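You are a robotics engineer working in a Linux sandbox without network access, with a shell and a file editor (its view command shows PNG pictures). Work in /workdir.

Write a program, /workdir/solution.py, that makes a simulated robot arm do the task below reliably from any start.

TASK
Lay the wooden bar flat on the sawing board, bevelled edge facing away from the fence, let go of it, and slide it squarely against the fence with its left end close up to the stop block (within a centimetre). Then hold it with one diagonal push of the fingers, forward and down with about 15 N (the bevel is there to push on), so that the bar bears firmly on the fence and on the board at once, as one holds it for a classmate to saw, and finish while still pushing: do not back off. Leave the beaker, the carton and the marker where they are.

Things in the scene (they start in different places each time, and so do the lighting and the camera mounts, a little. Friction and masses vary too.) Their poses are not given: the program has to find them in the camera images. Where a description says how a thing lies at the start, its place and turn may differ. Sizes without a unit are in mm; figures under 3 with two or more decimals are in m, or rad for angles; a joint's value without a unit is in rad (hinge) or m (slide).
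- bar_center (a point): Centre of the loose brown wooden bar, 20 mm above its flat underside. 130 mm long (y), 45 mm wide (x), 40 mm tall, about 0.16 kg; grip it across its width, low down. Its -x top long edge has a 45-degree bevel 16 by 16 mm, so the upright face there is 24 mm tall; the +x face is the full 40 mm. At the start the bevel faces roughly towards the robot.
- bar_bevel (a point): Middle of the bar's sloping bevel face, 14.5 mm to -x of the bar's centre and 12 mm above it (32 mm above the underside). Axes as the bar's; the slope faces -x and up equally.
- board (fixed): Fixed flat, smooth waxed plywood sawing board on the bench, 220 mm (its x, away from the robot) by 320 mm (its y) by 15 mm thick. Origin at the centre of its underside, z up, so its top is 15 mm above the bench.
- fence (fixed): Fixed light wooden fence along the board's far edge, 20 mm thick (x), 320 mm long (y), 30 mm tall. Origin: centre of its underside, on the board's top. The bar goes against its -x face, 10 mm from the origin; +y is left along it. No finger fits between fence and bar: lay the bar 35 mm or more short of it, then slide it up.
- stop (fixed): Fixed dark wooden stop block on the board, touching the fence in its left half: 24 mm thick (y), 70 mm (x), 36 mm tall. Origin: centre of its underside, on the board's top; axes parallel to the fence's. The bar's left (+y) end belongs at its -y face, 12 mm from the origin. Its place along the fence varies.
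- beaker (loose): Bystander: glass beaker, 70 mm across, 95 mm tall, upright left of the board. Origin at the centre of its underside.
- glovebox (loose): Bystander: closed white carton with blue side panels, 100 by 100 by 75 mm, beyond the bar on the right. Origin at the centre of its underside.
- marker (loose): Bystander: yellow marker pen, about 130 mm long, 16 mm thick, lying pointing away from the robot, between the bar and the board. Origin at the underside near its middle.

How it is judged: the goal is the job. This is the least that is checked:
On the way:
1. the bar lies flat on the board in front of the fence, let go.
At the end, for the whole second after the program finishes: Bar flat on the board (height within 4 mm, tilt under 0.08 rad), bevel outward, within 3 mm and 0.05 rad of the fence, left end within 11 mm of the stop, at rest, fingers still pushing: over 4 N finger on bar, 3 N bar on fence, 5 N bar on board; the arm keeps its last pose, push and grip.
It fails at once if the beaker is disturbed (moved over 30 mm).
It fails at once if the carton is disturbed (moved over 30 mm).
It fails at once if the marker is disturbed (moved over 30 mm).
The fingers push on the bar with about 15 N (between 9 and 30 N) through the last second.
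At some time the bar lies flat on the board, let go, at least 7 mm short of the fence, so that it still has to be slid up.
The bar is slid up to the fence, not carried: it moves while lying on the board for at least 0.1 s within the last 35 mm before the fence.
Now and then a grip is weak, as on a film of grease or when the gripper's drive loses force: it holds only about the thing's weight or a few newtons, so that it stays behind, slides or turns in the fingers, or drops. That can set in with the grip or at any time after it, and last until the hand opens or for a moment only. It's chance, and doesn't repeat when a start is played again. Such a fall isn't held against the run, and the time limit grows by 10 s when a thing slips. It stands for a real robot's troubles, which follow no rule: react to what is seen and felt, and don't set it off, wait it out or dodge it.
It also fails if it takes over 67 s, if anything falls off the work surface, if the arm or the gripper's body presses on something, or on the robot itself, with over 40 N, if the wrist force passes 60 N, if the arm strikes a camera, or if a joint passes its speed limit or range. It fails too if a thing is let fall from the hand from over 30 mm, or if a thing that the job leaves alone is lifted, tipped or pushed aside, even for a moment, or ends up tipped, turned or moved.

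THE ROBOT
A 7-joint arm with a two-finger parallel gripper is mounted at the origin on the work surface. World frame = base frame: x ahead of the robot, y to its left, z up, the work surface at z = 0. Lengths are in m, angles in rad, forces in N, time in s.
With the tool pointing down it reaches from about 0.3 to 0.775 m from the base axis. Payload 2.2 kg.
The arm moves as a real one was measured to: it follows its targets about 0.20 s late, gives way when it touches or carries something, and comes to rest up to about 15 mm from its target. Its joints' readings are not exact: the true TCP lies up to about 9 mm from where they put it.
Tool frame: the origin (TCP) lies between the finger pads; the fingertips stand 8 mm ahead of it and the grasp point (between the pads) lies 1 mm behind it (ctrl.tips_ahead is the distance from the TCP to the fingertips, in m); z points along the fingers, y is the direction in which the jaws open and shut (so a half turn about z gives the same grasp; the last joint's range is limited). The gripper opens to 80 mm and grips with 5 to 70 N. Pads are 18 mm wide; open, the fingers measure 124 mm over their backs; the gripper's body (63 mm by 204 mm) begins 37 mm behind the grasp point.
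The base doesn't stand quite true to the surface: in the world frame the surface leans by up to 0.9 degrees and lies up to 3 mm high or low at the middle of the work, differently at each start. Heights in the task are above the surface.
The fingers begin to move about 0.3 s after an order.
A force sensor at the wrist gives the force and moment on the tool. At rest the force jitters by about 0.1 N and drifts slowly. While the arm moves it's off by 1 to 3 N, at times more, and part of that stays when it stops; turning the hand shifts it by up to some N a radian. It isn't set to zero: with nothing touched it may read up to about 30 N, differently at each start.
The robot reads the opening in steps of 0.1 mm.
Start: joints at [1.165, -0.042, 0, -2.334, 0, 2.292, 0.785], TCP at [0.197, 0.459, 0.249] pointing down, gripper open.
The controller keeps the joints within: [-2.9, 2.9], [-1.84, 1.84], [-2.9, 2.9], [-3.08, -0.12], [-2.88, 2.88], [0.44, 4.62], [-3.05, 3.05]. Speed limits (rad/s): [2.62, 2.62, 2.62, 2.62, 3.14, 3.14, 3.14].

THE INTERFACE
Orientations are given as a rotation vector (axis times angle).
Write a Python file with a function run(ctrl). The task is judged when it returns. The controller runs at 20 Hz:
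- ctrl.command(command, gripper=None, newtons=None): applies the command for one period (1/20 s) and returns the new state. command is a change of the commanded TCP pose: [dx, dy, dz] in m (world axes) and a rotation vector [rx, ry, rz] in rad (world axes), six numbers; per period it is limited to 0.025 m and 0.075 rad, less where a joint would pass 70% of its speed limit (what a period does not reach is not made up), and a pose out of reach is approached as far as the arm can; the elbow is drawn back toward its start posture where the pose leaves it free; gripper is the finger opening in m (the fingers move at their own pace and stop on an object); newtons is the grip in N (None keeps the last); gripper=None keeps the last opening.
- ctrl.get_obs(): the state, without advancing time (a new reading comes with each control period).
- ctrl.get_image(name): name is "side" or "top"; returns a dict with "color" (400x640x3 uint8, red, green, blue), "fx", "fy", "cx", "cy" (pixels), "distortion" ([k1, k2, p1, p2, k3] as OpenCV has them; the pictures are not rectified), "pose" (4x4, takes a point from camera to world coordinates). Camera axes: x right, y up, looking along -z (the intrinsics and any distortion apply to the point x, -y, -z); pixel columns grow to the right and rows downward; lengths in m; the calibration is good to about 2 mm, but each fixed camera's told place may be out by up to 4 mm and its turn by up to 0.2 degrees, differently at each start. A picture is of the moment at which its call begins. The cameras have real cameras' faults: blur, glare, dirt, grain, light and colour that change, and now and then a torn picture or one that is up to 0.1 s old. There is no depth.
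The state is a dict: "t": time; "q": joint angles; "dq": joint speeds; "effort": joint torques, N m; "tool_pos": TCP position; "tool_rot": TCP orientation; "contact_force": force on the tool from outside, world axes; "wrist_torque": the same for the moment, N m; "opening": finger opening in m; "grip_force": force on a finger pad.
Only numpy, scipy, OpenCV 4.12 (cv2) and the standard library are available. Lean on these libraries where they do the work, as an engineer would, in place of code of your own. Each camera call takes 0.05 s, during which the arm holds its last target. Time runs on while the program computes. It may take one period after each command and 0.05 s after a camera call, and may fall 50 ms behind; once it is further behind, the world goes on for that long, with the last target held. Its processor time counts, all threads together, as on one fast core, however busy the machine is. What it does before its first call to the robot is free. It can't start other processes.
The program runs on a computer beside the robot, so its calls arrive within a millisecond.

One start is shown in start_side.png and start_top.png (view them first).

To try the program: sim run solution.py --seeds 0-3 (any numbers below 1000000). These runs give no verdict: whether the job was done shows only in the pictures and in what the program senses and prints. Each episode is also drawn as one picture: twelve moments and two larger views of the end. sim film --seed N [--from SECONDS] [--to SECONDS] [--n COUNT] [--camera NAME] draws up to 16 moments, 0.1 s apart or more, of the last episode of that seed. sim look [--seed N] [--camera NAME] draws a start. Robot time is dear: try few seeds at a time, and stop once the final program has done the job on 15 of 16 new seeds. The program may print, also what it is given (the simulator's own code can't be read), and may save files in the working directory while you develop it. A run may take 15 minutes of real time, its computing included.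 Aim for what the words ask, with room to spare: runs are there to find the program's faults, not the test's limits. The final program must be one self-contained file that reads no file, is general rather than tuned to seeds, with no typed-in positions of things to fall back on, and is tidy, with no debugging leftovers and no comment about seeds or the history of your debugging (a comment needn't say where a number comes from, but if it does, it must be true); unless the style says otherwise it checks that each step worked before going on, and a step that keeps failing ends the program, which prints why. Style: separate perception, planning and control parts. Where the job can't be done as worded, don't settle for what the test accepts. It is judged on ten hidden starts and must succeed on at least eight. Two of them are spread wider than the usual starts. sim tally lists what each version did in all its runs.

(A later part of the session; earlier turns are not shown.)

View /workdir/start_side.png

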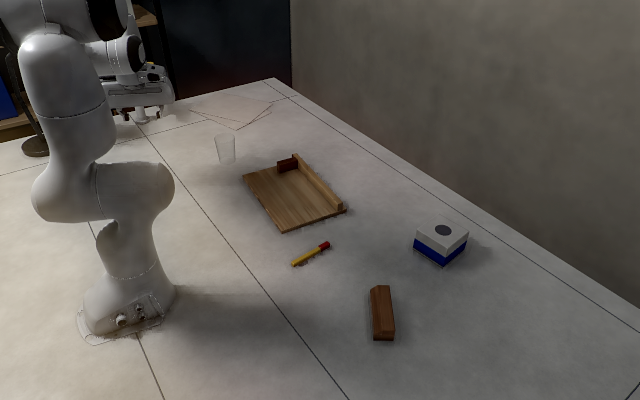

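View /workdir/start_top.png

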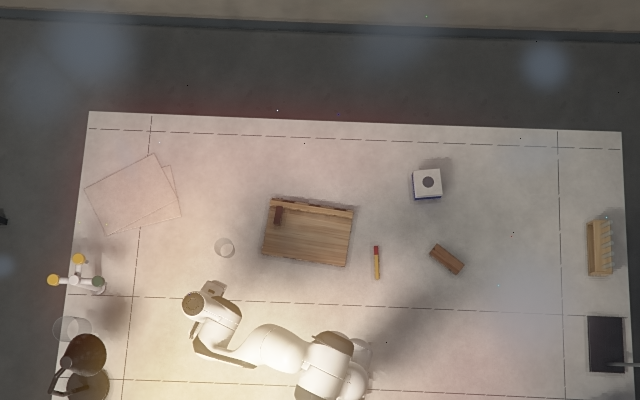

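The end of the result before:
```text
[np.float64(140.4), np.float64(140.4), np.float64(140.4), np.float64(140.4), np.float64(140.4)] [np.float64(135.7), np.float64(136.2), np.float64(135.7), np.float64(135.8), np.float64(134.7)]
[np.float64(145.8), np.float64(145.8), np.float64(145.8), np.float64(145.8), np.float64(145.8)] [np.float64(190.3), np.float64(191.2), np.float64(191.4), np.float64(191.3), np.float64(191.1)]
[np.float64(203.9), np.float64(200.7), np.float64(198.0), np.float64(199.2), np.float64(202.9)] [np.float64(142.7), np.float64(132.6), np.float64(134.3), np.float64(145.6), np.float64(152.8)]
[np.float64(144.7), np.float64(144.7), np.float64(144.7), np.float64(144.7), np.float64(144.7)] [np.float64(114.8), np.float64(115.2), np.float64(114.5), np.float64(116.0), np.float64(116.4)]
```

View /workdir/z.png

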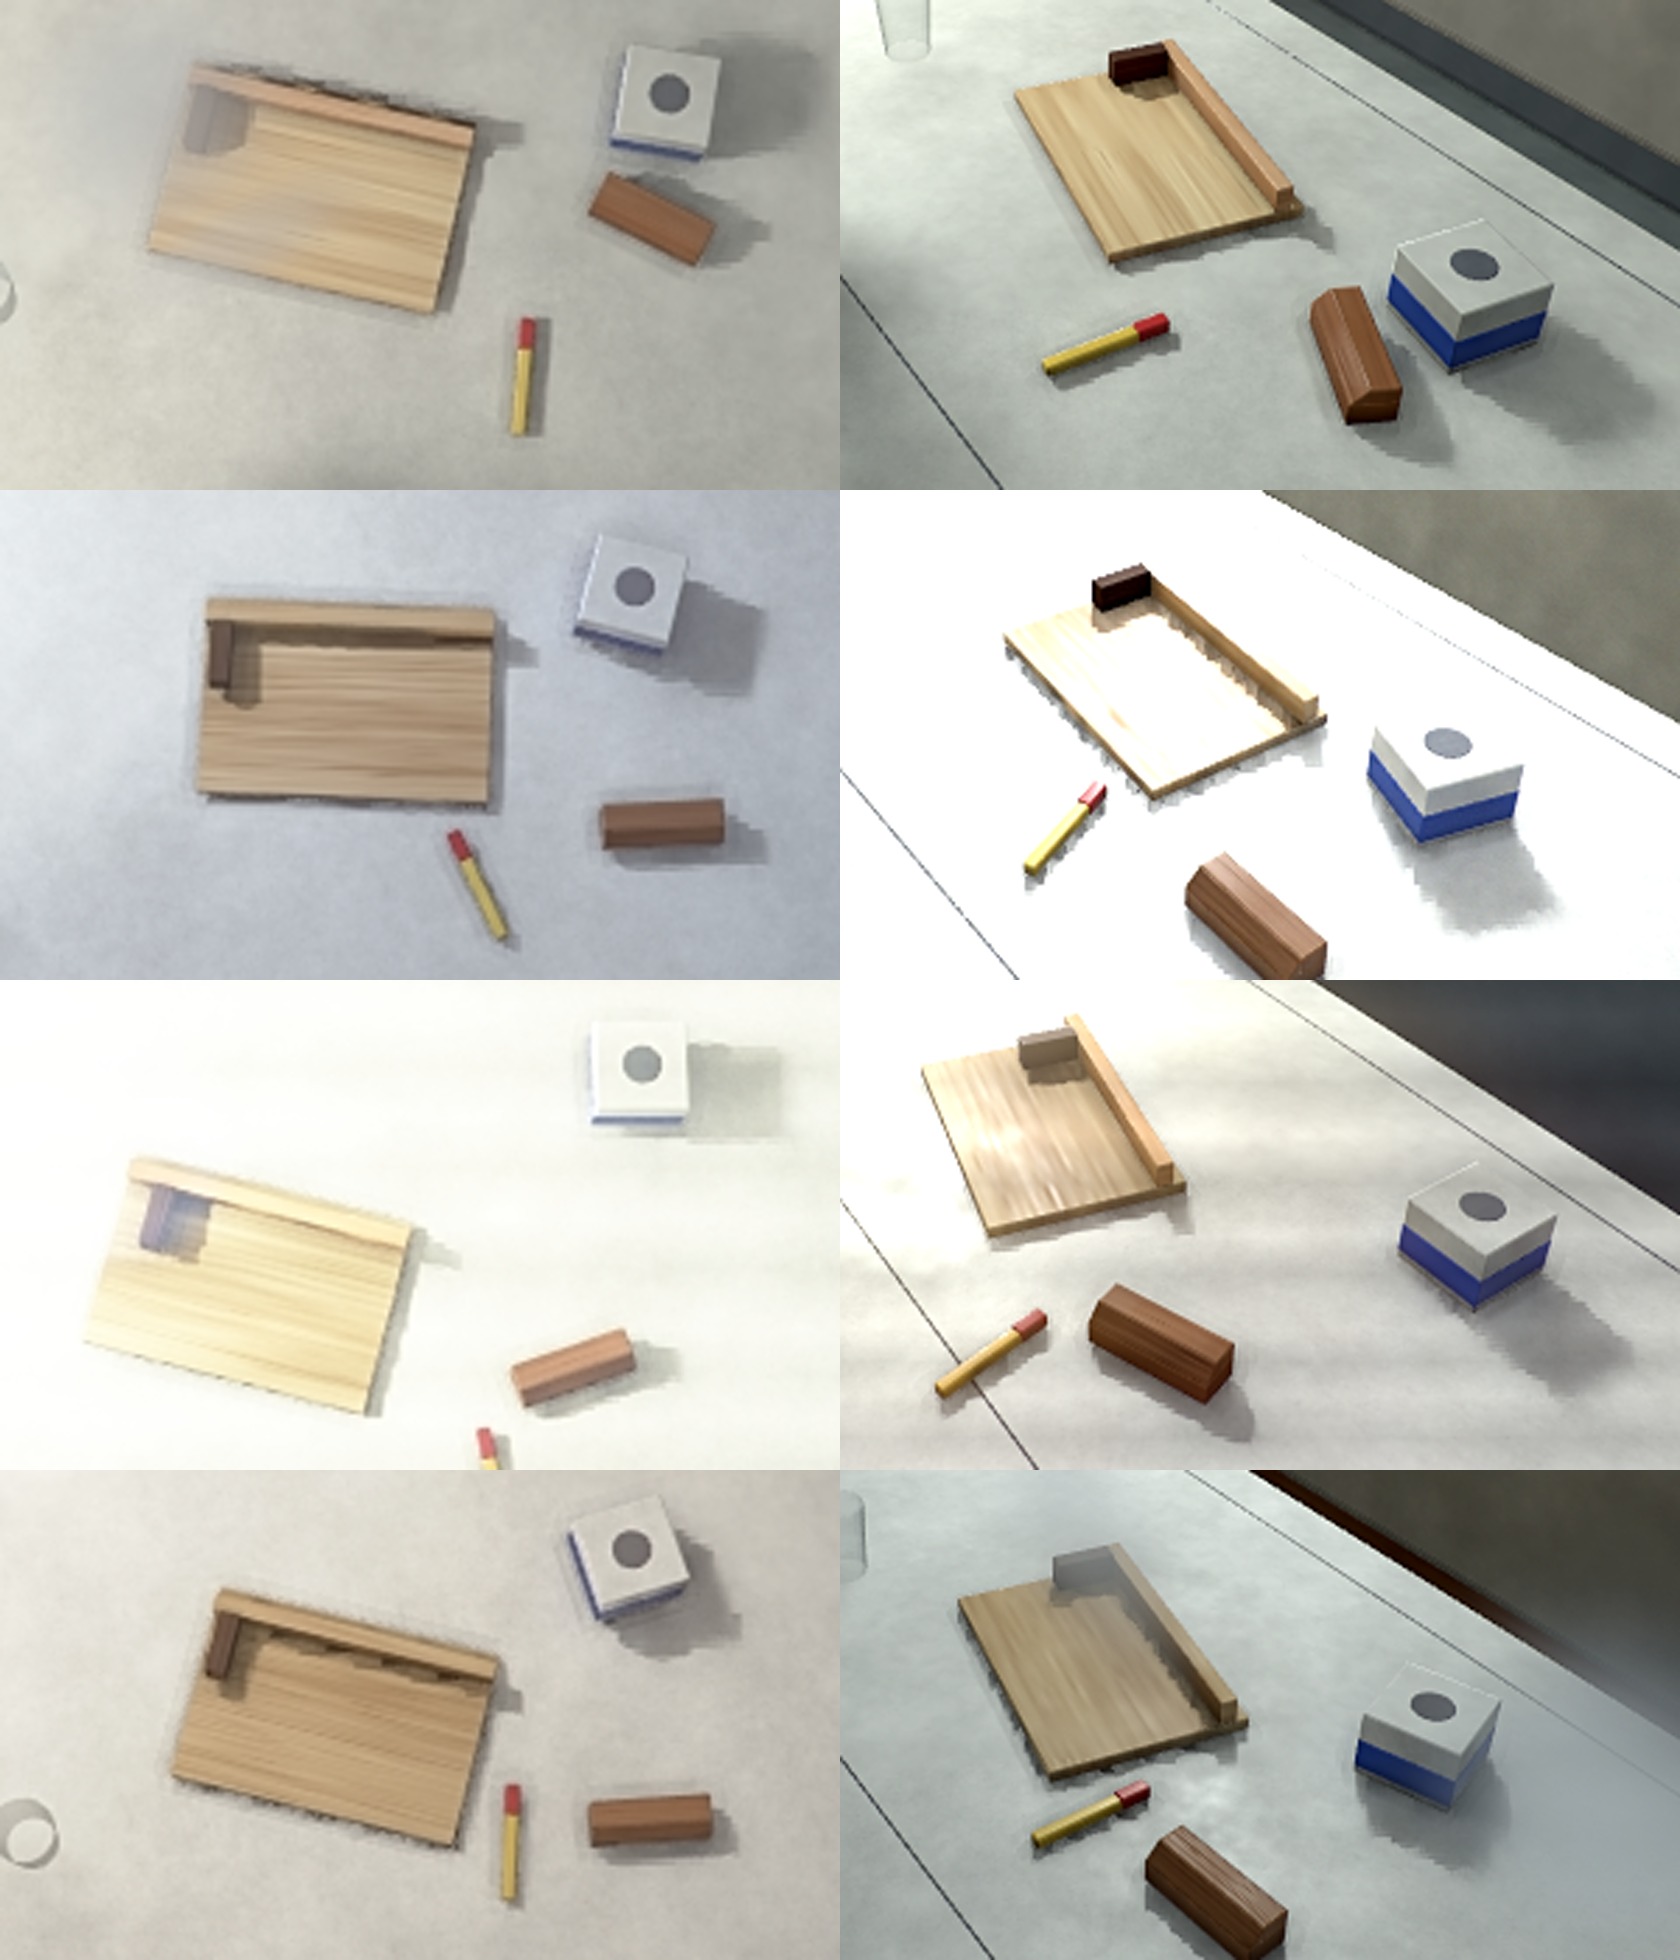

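```bash
cd /workdir; cat > dyn.py <<'E'
import numpy as np, pickle
from scipy.spatial.transform import Rotation as R
def run(ctrl):
    o=ctrl.get_obs(); p=o['tool_pos'].copy(); r=R.from_rotvec(o['tool_rot']); log=[]; ims=[]
    def step(dp,dr=np.zeros(3),**k):
        nonlocal p,r
        o=ctrl.command(np.r_[dp,dr],**k); p=p+dp; r=R.from_rotvec(dr)*r
        log.append(dict(o,cp=p.copy(),cr=r.as_rotvec())); return o
    def go(P,Rr,T,**k):
        n=int(T*20); d=np.array(P)-p; w=(Rr*r.inv()).as_rotvec()
        s=np.linspace(0,1,n+1); s=np.diff(s**3*(10-15*s+6*s*s))
        for a in s: step(d*a,w*a,**k)
    def wait(T,**k):
        for i in range(int(T*20)): o=step(np.zeros(3),**k)
        return o
    def down(yaw): return R.from_euler('z',yaw)*R.from_euler('x',np.pi)
    go([.45,.05,.22],down(0),2.5,gripper=0.); wait(1)
    ims.append([ctrl.get_image(n) for n in('top','side')])
    go([.56,.05,.07],down(0),1.5); o=wait(1); f0=o['contact_force']
    for i in range(120):
        o=step(np.array([0,0,-.001]))
        if o['contact_force'][2]-f0[2]>6: break
    wait(1)
    for k in range(3):
        step(np.array([0,0,-.002])); wait(.7)
    for k in range(3):
        step(np.array([.003,0,0])); wait(.7)
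    go(p+[0,0,.05],r,1); wait(.7,gripper=.08)
    for ax in range(3):
        for i in range(20): step(np.eye(3)[ax]*.001*(-1 if ax==0 else 1))
        wait(.7)
    ims.append([ctrl.get_image(n) for n in('top','side')])
    pickle.dump((log,ims),open('data/dyn.pkl','wb'))
E
sim run dyn.py --seeds 0
cat > plot.py <<'E'
import pickle,numpy as np,sys
from scipy.spatial.transform import Rotation as R
log,ims=pickle.load(open('data/dyn.pkl','rb'))
np.set_printoptions(precision=1,suppress=True,linewidth=200)
for l in log[::3]:
    print('%.2f'%l['t'],l['cp']*1e3,(l['tool_pos']-l['cp'])*1e3,np.degrees((R.from_rotvec(l['tool_rot'])*R.from_rotvec(l['cr']).inv()).as_rotvec()),l['contact_force']-log[0]['contact_force'],round(l['opening']*1e3,1))
import cv2
cv2.imwrite('z.png',cv2.resize(np.vstack([np.hstack([i['color'][:,:,::-1] for i in m]) for m in ims]),None,fx=1.5,fy=1.5))
E
python3 plot.py; python3 -c "import matplotlib"
```

View /workdir/z.png

```text
seed 0: ran (22.45 s)
  peaks (forces smoothed over 0.04 s; joint_speed as a share of its limit): {'wrist_N': 15.26, 'joint_speed': 0.29}
seed 0 drawn, picture: /workdir/pics/film_21_0.png
1 run
0.05 [197.5 459.5 249.6] [-0.  0.  0.] [ 0. -0.  0.] [0. 0. 0.] 80.5
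0.20 [198.6 457.7 249.5] [-1.1  1.9  0.1] [ 0.  -0.   0.3] [-0.2 -0.  -0.2] 80.5
0.35 [203.  450.5 249. ] [-5.2  8.8  0.6] [-0.   0.   1.4] [-0.3  0.8  0.4] 78.3
0.50 [212.1 435.8 247.9] [-10.3  19.9  -0.1] [-0.2  0.1  3.2] [-0.6  0.6  0.4] 64.8
0.65 [226.3 412.7 246.2] [-14.8  32.4  -2.4] [-0.7  0.4  5.1] [-0.8  2.1 -0. ] 49.8
0.80 [245.6 381.5 244. ] [-19.1  43.8  -3.2] [-1.1  0.9  6.8] [-1.1  1.1 -1.1] 34.8
0.95 [269.  343.4 241.2] [-22.8  53.3  -2.4] [-1.2  1.3  8.2] [-1.  -0.6 -1.3] 19.8
1.10 [295.6 300.4 238.1] [-24.9  59.4  -1.3] [-1.   1.6  9.2] [ 0.3  0.4 -0.6] 4.9
1.25 [323.7 254.8 234.8] [-25.7  61.1  -0.5] [-0.9  1.7  9.8] [-0.1  0.4 -0. ] 0.4
1.40 [351.9 209.1 231.5] [-25.9  59.2   0.3] [-0.6  1.7  9.9] [ 0.7  2.2 -1. ] 0.4
1.55 [378.4 166.1 228.4] [-25.6  54.3   1. ] [-0.3  1.6  9.5] [0.6 0.8 0.3] 0.4
1.70 [401.9 128.  225.6] [-24.9  47.2   2.1] [0.1 1.5 8.7] [ 1.3 -0.6 -0.5] 0.4
1.85 [421.1  96.8 223.4] [-25.6  38.    3.7] [0.7 1.1 7.4] [ 2.4 -1.7 -0.7] 0.4
2.00 [435.4  73.7 221.7] [-25.5  27.6   3.6] [1.  0.8 5.9] [ 1.3 -1.7  0.1] 0.4
2.15 [444.4  59.  220.7] [-21.3  17.4   3.4] [0.8 0.5 4.4] [ 0.6 -0.7 -0.7] 0.4
2.30 [448.9  51.9 220.1] [-15.4   8.    2.5] [0.3 0.5 3. ] [ 1.3 -0.4  0.6] 0.4
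2.45 [450.  50. 220.] [-10.    0.2   1. ] [-0.1  0.5  1.9] [ 1.3 -0.9 -0.5] 0.4
2.60 [450.  50. 220.] [-7.2 -3.4 -0. ] [-0.4  0.6  1.4] [ 1.4 -1.6 -0.2] 0.4
2.75 [450.  50. 220.] [-6.5 -3.2 -0.3] [-0.6  0.6  1.3] [ 1.3 -1.  -0.5] 0.4
2.90 [450.  50. 220.] [-6.5 -2.7 -0.3] [-0.8  0.6  1.4] [ 1.5 -1.3 -0.2] 0.4
3.05 [450.  50. 220.] [-6.4 -2.7 -0.1] [-0.8  0.6  1.3] [ 1.4 -1.3 -0.1] 0.4
3.20 [450.  50. 220.] [-6.4 -2.8 -0. ] [-0.8  0.6  1.2] [ 1.4 -1.4 -0.3] 0.4
3.35 [450.  50. 220.] [-6.4 -2.8 -0. ] [-0.9  0.6  1.1] [ 1.4 -1.3 -0. ] 0.4
3.50 [450.  50. 220.] [-6.4 -2.7 -0. ] [-0.9  0.6  1. ] [ 1.3 -1.1 -0.3] 0.4
3.75 [450.9  50.  218.7] [-7.4 -2.7  1.2] [-0.9  0.6  0.9] [ 1.3 -1.1 -0.5] 0.4
3.90 [456.4  50.  211.3] [-12.4  -2.5   8.1] [-0.9  0.5  0.8] [ 1.2 -1.5 -0.4] 0.4
4.05 [467.9  50.  195.5] [-21.   -2.2  20.2] [-0.8  0.3  0.5] [ 1.  -1.2  0.4] 0.4
4.20 [484.9  50.  172.4] [-30.3  -1.6  33.2] [-0.7 -0.  -0. ] [ 1.6 -2.   1.2] 0.4
4.35 [505.  50. 145.] [-37.1  -1.2  42.7] [-0.6 -0.2 -0.2] [ 1.  -2.1 -0.8] 0.4
4.50 [525.1  50.  117.6] [-39.3  -1.2  45.9] [-0.6 -0.2 -0.3] [ 1.1 -1.2 -0.7] 0.4
4.65 [542.1  50.   94.5] [-36.5  -1.5  41.8] [-0.7 -0.  -0.2] [ 2.1 -1.4 -0.6] 0.4
4.80 [553.6  50.   78.7] [-29.7  -1.8  31.1] [-0.9  0.3 -0.2] [ 0.9 -1.9 -1.2] 0.4
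4.95 [559.1  50.   71.3] [-20.7  -2.1  17.2] [-1.1  0.6 -0.2] [ 2.  -1.1 -0.6] 0.4
5.10 [560.  50.  70.] [-12.5  -2.3   5.3] [-1.2  0.8 -0.2] [ 0.6 -1.1 -1.6] 0.4
5.25 [560.  50.  70.] [-8.1 -2.   0.5] [-1.1  0.8 -0.2] [ 1.3 -2.2 -0.2] 0.4
5.40 [560.  50.  70.] [-6.4 -1.5  0.6] [-1.   0.7 -0.3] [ 1.  -0.8 -0.7] 0.4
5.55 [560.  50.  70.] [-5.8 -1.1  0.9] [-0.9  0.7 -0.3] [ 1.3 -1.3  0.2] 0.4
5.70 [560.  50.  70.] [-5.8 -0.9  0.8] [-0.7  0.7 -0.3] [ 1.1 -1.3 -0.2] 0.4
5.85 [560.  50.  70.] [-5.9 -0.7  0.7] [-0.6  0.7 -0.4] [ 1.3 -1.3 -0.3] 0.4
6.00 [560.  50.  70.] [-5.9 -0.5  0.7] [-0.5  0.7 -0.4] [ 1.6 -1.2 -0. ] 0.4
6.15 [560.  50.  69.] [-5.9 -0.4  1.6] [-0.4  0.8 -0.4] [ 1.4 -1.2 -0.3] 0.4
6.30 [560.  50.  66.] [-5.9 -0.2  4.5] [-0.3  0.8 -0.5] [ 1.2 -1.4 -0.3] 0.4
6.45 [560.  50.  63.] [-6.1 -0.   6.5] [-0.2  0.8 -0.5] [ 1.3 -1.1 -0.1] 0.4
6.60 [560.  50.  60.] [-6.5  0.   6.8] [-0.1  0.8 -0.5] [ 1.  -1.5 -0.1] 0.4
6.75 [560.  50.  57.] [-6.9  0.1  6.5] [-0.1  0.8 -0.5] [ 1.3 -1.2 -0. ] 0.4
6.90 [560.  50.  54.] [-7.2  0.1  6.3] [-0.   0.9 -0.5] [ 0.8 -1.2  0.7] 0.4
7.05 [560.  50.  51.] [-7.2  0.2  6.4] [ 0.   0.9 -0.6] [ 1.2 -1.6  0.1] 0.4
7.20 [560.  50.  48.] [-7.2  0.3  6.5] [ 0.1  0.9 -0.6] [ 1.1 -1.  -0.1] 0.4
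7.35 [560.  50.  45.] [-7.1  0.3  6.6] [ 0.1  0.9 -0.6] [ 1.7 -1.3  0.2] 0.4
7.50 [560.  50.  42.] [-7.1  0.4  6.6] [ 0.2  0.9 -0.6] [ 1.4 -1.2 -0. ] 0.4
7.65 [560.  50.  39.] [-7.1  0.4  6.6] [ 0.2  0.9 -0.6] [ 1.1 -1.3 -0.2] 0.4
7.80 [560.  50.  36.] [-7.1  0.5  6.7] [ 0.2  0.9 -0.6] [ 1.6 -0.7 -0.2] 0.4
7.95 [560.  50.  33.] [-7.1  0.4  6.7] [ 0.2  0.9 -0.6] [ 1.2 -1.1 -0. ] 0.4
8.10 [560.  50.  30.] [-7.1  0.3  6.8] [ 0.2  0.9 -0.5] [ 1.5 -0.9  0.2] 0.4
8.25 [560.  50.  27.] [-7.   0.2  6.8] [ 0.2  0.9 -0.5] [ 1.2 -1.7  0.1] 0.4
8.40 [560.  50.  24.] [-7.   0.2  6.9] [ 0.2  0.9 -0.4] [ 1.1 -1.5  0.3] 0.4
8.55 [560.  50.  21.] [-6.7  0.2  8.9] [ 0.2  0.9 -0.4] [-0.9 -1.4  3.6] 0.4
8.70 [560.  50.  18.] [-6.8  0.2 11.8] [ 0.2  0.9 -0.3] [-1.1 -1.4  5.4] 0.4
8.85 [560.  50.  17.] [-6.8  0.2 12.8] [ 0.2  0.9 -0.3] [-1.8 -1.3  7. ] 0.4
9.00 [560.  50.  17.] [-6.8  0.2 12.8] [ 0.2  0.9 -0.3] [-2.1 -1.4  7.8] 0.4
9.15 [560.  50.  17.] [-6.8  0.2 12.7] [ 0.2  0.9 -0.2] [-2.3 -1.5  8.1] 0.4
9.30 [560.  50.  17.] [-6.8  0.2 12.7] [ 0.2  0.9 -0.2] [-2.5 -1.5  8.6] 0.4
9.45 [560.  50.  17.] [-6.8  0.2 12.7] [ 0.2  0.9 -0.1] [-2.7 -1.4  9. ] 0.4
9.60 [560.  50.  17.] [-6.8  0.2 12.7] [ 0.3  0.9 -0.1] [-2.7 -1.5  9.5] 0.4
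9.75 [560.  50.  17.] [-6.8  0.2 12.7] [ 0.3  0.9 -0.1] [-3.1 -1.6  9.7] 0.4
9.90 [560.  50.  15.] [-6.8  0.2 14.7] [ 0.3  0.9 -0. ] [-3.2 -1.4 10. ] 0.4
10.05 [560.  50.  15.] [-6.8  0.2 14.7] [ 0.3  0.9 -0. ] [-3.2 -1.5 10.2] 0.4
10.20 [560.  50.  15.] [-6.8  0.2 14.7] [0.3 0.9 0. ] [-3.3 -1.5 10.6] 0.4
10.35 [560.  50.  15.] [-6.8  0.2 14.7] [0.3 0.9 0. ] [-3.4 -1.6 10.8] 0.4
10.50 [560.  50.  15.] [-6.8  0.1 14.7] [0.3 0.9 0.1] [-3.3 -1.4 11.1] 0.4
10.65 [560.  50.  13.] [-6.8  0.1 16.7] [0.3 0.9 0.1] [-3.5 -1.4 11.4] 0.4
10.80 [560.  50.  13.] [-6.8  0.1 16.7] [0.3 0.9 0.1] [-3.8 -1.5 11.4] 0.4
10.95 [560.  50.  13.] [-6.8  0.1 16.7] [0.3 0.9 0.1] [-3.8 -1.4 11.8] 0.4
11.10 [560.  50.  13.] [-6.8  0.1 16.7] [0.3 0.9 0.2] [-3.8 -1.6 11.8] 0.4
11.25 [560.  50.  13.] [-6.8  0.1 16.7] [0.3 0.9 0.2] [-3.9 -1.5 11.8] 0.4
11.40 [560.  50.  11.] [-6.8  0.1 18.7] [0.3 0.9 0.2] [-4.1 -1.5 12.2] 0.4
11.55 [560.  50.  11.] [-6.8  0.1 18.7] [0.3 0.9 0.2] [-4.  -1.3 12.3] 0.4
11.70 [560.  50.  11.] [-6.8  0.1 18.7] [0.3 0.9 0.2] [-4.1 -1.4 12. ] 0.4
11.85 [560.  50.  11.] [-6.8  0.1 18.7] [0.3 0.9 0.2] [-4.2 -1.4 12.3] 0.4
12.00 [560.  50.  11.] [-6.8  0.1 18.7] [0.3 0.9 0.2] [-4.1 -1.4 12.4] 0.4
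12.15 [563.  50.  11.] [-9.8  0.1 18.7] [0.3 0.9 0.2] [-4.7 -1.4 12. ] 0.4
12.30 [563.  50.  11.] [-9.8  0.1 18.7] [0.3 0.9 0.2] [-4.9 -1.3 12.1] 0.4
12.45 [563.  50.  11.] [-9.8  0.1 18.7] [0.3 0.9 0.2] [-4.9 -1.4 12.2] 0.4
12.60 [563.  50.  11.] [-9.8  0.1 18.7] [0.3 0.9 0.2] [-4.6 -1.4 12.3] 0.4
12.75 [563.  50.  11.] [-9.8  0.1 18.7] [0.3 0.9 0.2] [-4.9 -1.4 12.3] 0.4
12.90 [566.  50.  11.] [-12.7   0.1  18.7] [0.3 0.9 0.3] [-6.4 -1.3 12.7] 0.4
13.05 [566.  50.  11.] [-12.7   0.1  18.7] [0.3 0.9 0.3] [-6.3 -1.5 12.4] 0.4
13.20 [566.  50.  11.] [-12.7   0.1  18.7] [0.3 0.9 0.3] [-6.2 -1.4 12.6] 0.4
13.35 [566.  50.  11.] [-12.7   0.1  18.7] [0.3 0.9 0.3] [-6.3 -1.5 12.6] 0.4
13.50 [566.  50.  11.] [-12.7   0.1  18.7] [0.3 0.9 0.3] [-6.3 -1.5 12.5] 0.4
13.65 [569.  50.  11.] [-15.1   0.1  18.7] [0.3 0.9 0.3] [-6.  -1.5 11. ] 0.4
13.80 [569.  50.  11.] [-12.7   0.1  18.7] [0.3 0.7 0.3] [-6.1 -1.7 12.5] 0.4
13.95 [569.  50.  11.] [-12.1   0.1  18.7] [0.3 0.6 0.3] [-7.  -1.1 13. ] 0.4
14.10 [569.  50.  11.] [-12.1   0.1  18.7] [0.3 0.6 0.3] [-7.  -1.1 13.1] 0.4
14.25 [569.  50.  11.] [-12.1   0.1  18.7] [0.3 0.6 0.3] [-6.9 -1.2 13.1] 0.4
14.40 [569.   50.   12.3] [-12.1   0.1  17.4] [0.3 0.6 0.3] [-6.8 -1.2 12.9] 0.4
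14.55 [569.   50.   19.2] [-12.1   0.1  10.6] [0.3 0.6 0.3] [-5.7 -1.2 11.2] 0.4
14.70 [569.   50.   31.3] [-10.    0.1  -1.4] [0.3 0.5 0.3] [ 0.1 -1.   1.3] 0.4
14.85 [569.   50.   45.1] [ -6.    0.  -13.7] [0.3 0.1 0.3] [ 0.8 -1.3 -0.7] 0.4
15.00 [569.   50.   55.8] [ -1.7   0.3 -20.2] [ 0.4 -0.3  0.3] [ 0.8 -1.5 -0.9] 0.4
15.15 [569.   50.   60.6] [  0.7   0.7 -16.7] [ 0.4 -0.3  0.3] [ 0.3 -0.6 -0.3] 0.4
15.30 [569.  50.  61.] [ 2.2  1.  -8.7] [ 0.5 -0.4  0.3] [ 1.1 -1.4 -0.1] 0.4
15.45 [569.  50.  61.] [ 2.9  1.  -5.4] [ 0.5 -0.5  0.3] [ 1.4 -1.   0.1] 0.4
15.60 [569.  50.  61.] [ 2.8  0.9 -5.3] [ 0.5 -0.4  0.3] [ 1.2 -1.6 -0.3] 2.6
15.75 [569.  50.  61.] [ 2.7  0.8 -5.4] [ 0.5 -0.4  0.3] [ 1.3 -1.4 -0.5] 16.2
15.90 [569.  50.  61.] [ 2.7  0.8 -5.4] [ 0.5 -0.4  0.3] [ 1.3 -1.3 -0.4] 31.1
16.05 [567.  50.  61.] [ 4.7  0.8 -5.4] [ 0.5 -0.4  0.3] [ 1.1 -1.3 -0.4] 46.2
16.20 [564.  50.  61.] [ 7.7  0.9 -5.4] [ 0.5 -0.4  0.3] [ 1.3 -1.4 -0.5] 61.2
16.35 [561.  50.  61.] [ 9.8  1.  -6. ] [ 0.5 -0.3  0.3] [ 1.2 -1.5 -0. ] 76.0
16.50 [558.  50.  61.] [10.3  0.9 -7.2] [ 0.4 -0.1  0.3] [ 1.5 -1.  -0.2] 79.8
16.65 [555.  50.  61.] [10.2  0.8 -7.7] [0.4 0.2 0.3] [ 1.2 -1.1 -0.1] 80.1
16.80 [552.  50.  61.] [10.   0.7 -7.5] [0.4 0.4 0.3] [ 1.6 -1.  -0.2] 80.1
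16.95 [549.  50.  61.] [ 9.7  0.7 -7.2] [0.4 0.6 0.3] [ 1.4 -1.8 -0.4] 80.1
17.10 [549.  50.  61.] [ 6.4  0.6 -6.9] [0.4 0.8 0.3] [ 1.6 -1.   0.3] 80.1
17.25 [549.  50.  61.] [ 4.9  0.5 -6.4] [0.4 0.8 0.3] [ 0.9 -1.2 -0.1] 80.1
17.40 [549.  50.  61.] [ 4.6  0.5 -6.2] [0.4 0.8 0.3] [ 1.1 -1.4 -0.2] 80.1
17.55 [549.  50.  61.] [ 4.5  0.5 -6.1] [0.4 0.8 0.3] [ 1.4 -1.4 -0.5] 80.1
17.70 [549.  51.  61.] [ 4.5 -0.5 -6.2] [0.4 0.8 0.3] [ 1.2 -1.4 -0.4] 80.1
17.85 [549.  54.  61.] [ 4.5 -3.1 -6.2] [0.4 0.8 0.3] [ 1.3 -1.2 -0.6] 80.1
18.00 [549.  57.  61.] [ 4.3 -4.  -6.2] [0.5 0.8 0.3] [ 1.  -0.9 -0.2] 80.1
18.15 [549.  60.  61.] [ 4.  -4.3 -6.2] [0.6 0.8 0.3] [ 1.1 -1.3 -0.3] 80.1
18.30 [549.  63.  61.] [ 3.7 -4.9 -6.2] [0.6 0.9 0.3] [ 1.8 -1.5 -0.1] 80.1
18.45 [549.  66.  61.] [ 3.5 -5.5 -6.2] [0.7 0.9 0.2] [ 0.9 -1.5  0. ] 80.1
18.60 [549.  69.  61.] [ 3.2 -5.5 -6.2] [0.7 0.9 0.2] [ 0.7 -0.9 -0.1] 80.1
18.75 [549.  70.  61.] [ 2.8 -3.4 -6.2] [0.7 0.9 0.2] [ 1.1 -1.4  0. ] 80.1
18.90 [549.  70.  61.] [ 2.5 -1.3 -6.2] [0.7 0.9 0.3] [ 1.5 -1.2 -0.3] 80.1
19.05 [549.  70.  61.] [ 2.5 -1.2 -6.2] [0.7 0.9 0.3] [ 1.6 -1.5 -0.2] 80.1
19.20 [549.  70.  61.] [ 2.5 -1.2 -6.2] [0.7 0.9 0.3] [ 1.5 -1.5 -0.2] 80.1
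19.35 [549.  70.  61.] [ 2.5 -1.2 -6.2] [0.7 0.9 0.3] [ 1.5 -1.5 -0.3] 80.1
19.50 [549.  70.  64.] [ 2.6 -1.1 -9.1] [0.7 0.9 0.3] [ 1.4 -1.4 -0.3] 80.1
19.65 [549.  70.  67.] [  3.3  -1.1 -10.6] [0.7 0.7 0.3] [ 1.4 -0.8 -0. ] 80.1
19.80 [549.  70.  70.] [  4.7  -0.9 -10.8] [0.7 0.4 0.3] [ 0.9 -0.9 -0.2] 80.1
19.95 [549.  70.  73.] [  6.1  -0.7 -10.8] [0.8 0.1 0.3] [ 1.  -1.7  0.1] 80.1
20.10 [549.  70.  76.] [  7.1  -0.6 -10.9] [ 0.8 -0.1  0.3] [ 1.5 -1.5 -0.3] 80.1
20.25 [549.  70.  79.] [  7.5  -0.5 -11.2] [ 0.8 -0.3  0.3] [ 1.1 -1.3 -0.4] 80.1
20.40 [549.  70.  81.] [  7.5  -0.5 -10.3] [ 0.8 -0.3  0.3] [ 1.2 -1.3  0. ] 80.1
20.55 [549.  70.  81.] [ 7.5 -0.5 -7.6] [ 0.8 -0.3  0.3] [ 1.4 -1.4 -0.3] 80.1
20.70 [549.  70.  81.] [ 7.3 -0.5 -6.6] [ 0.8 -0.3  0.3] [ 1.6 -1.1 -0.4] 80.1
20.85 [549.  70.  81.] [ 7.  -0.5 -6.8] [ 0.8 -0.3  0.3] [ 1.4 -1.3  0. ] 80.1
21.00 [549.  70.  81.] [ 6.8 -0.6 -6.9] [ 0.8 -0.3  0.3] [ 1.2 -1.2 -0.2] 80.1
Traceback (most recent call last):
  File "<string>", line 1, in <module>
    import matplotlib
ModuleNotFoundError: No module named 'matplotlib'
```

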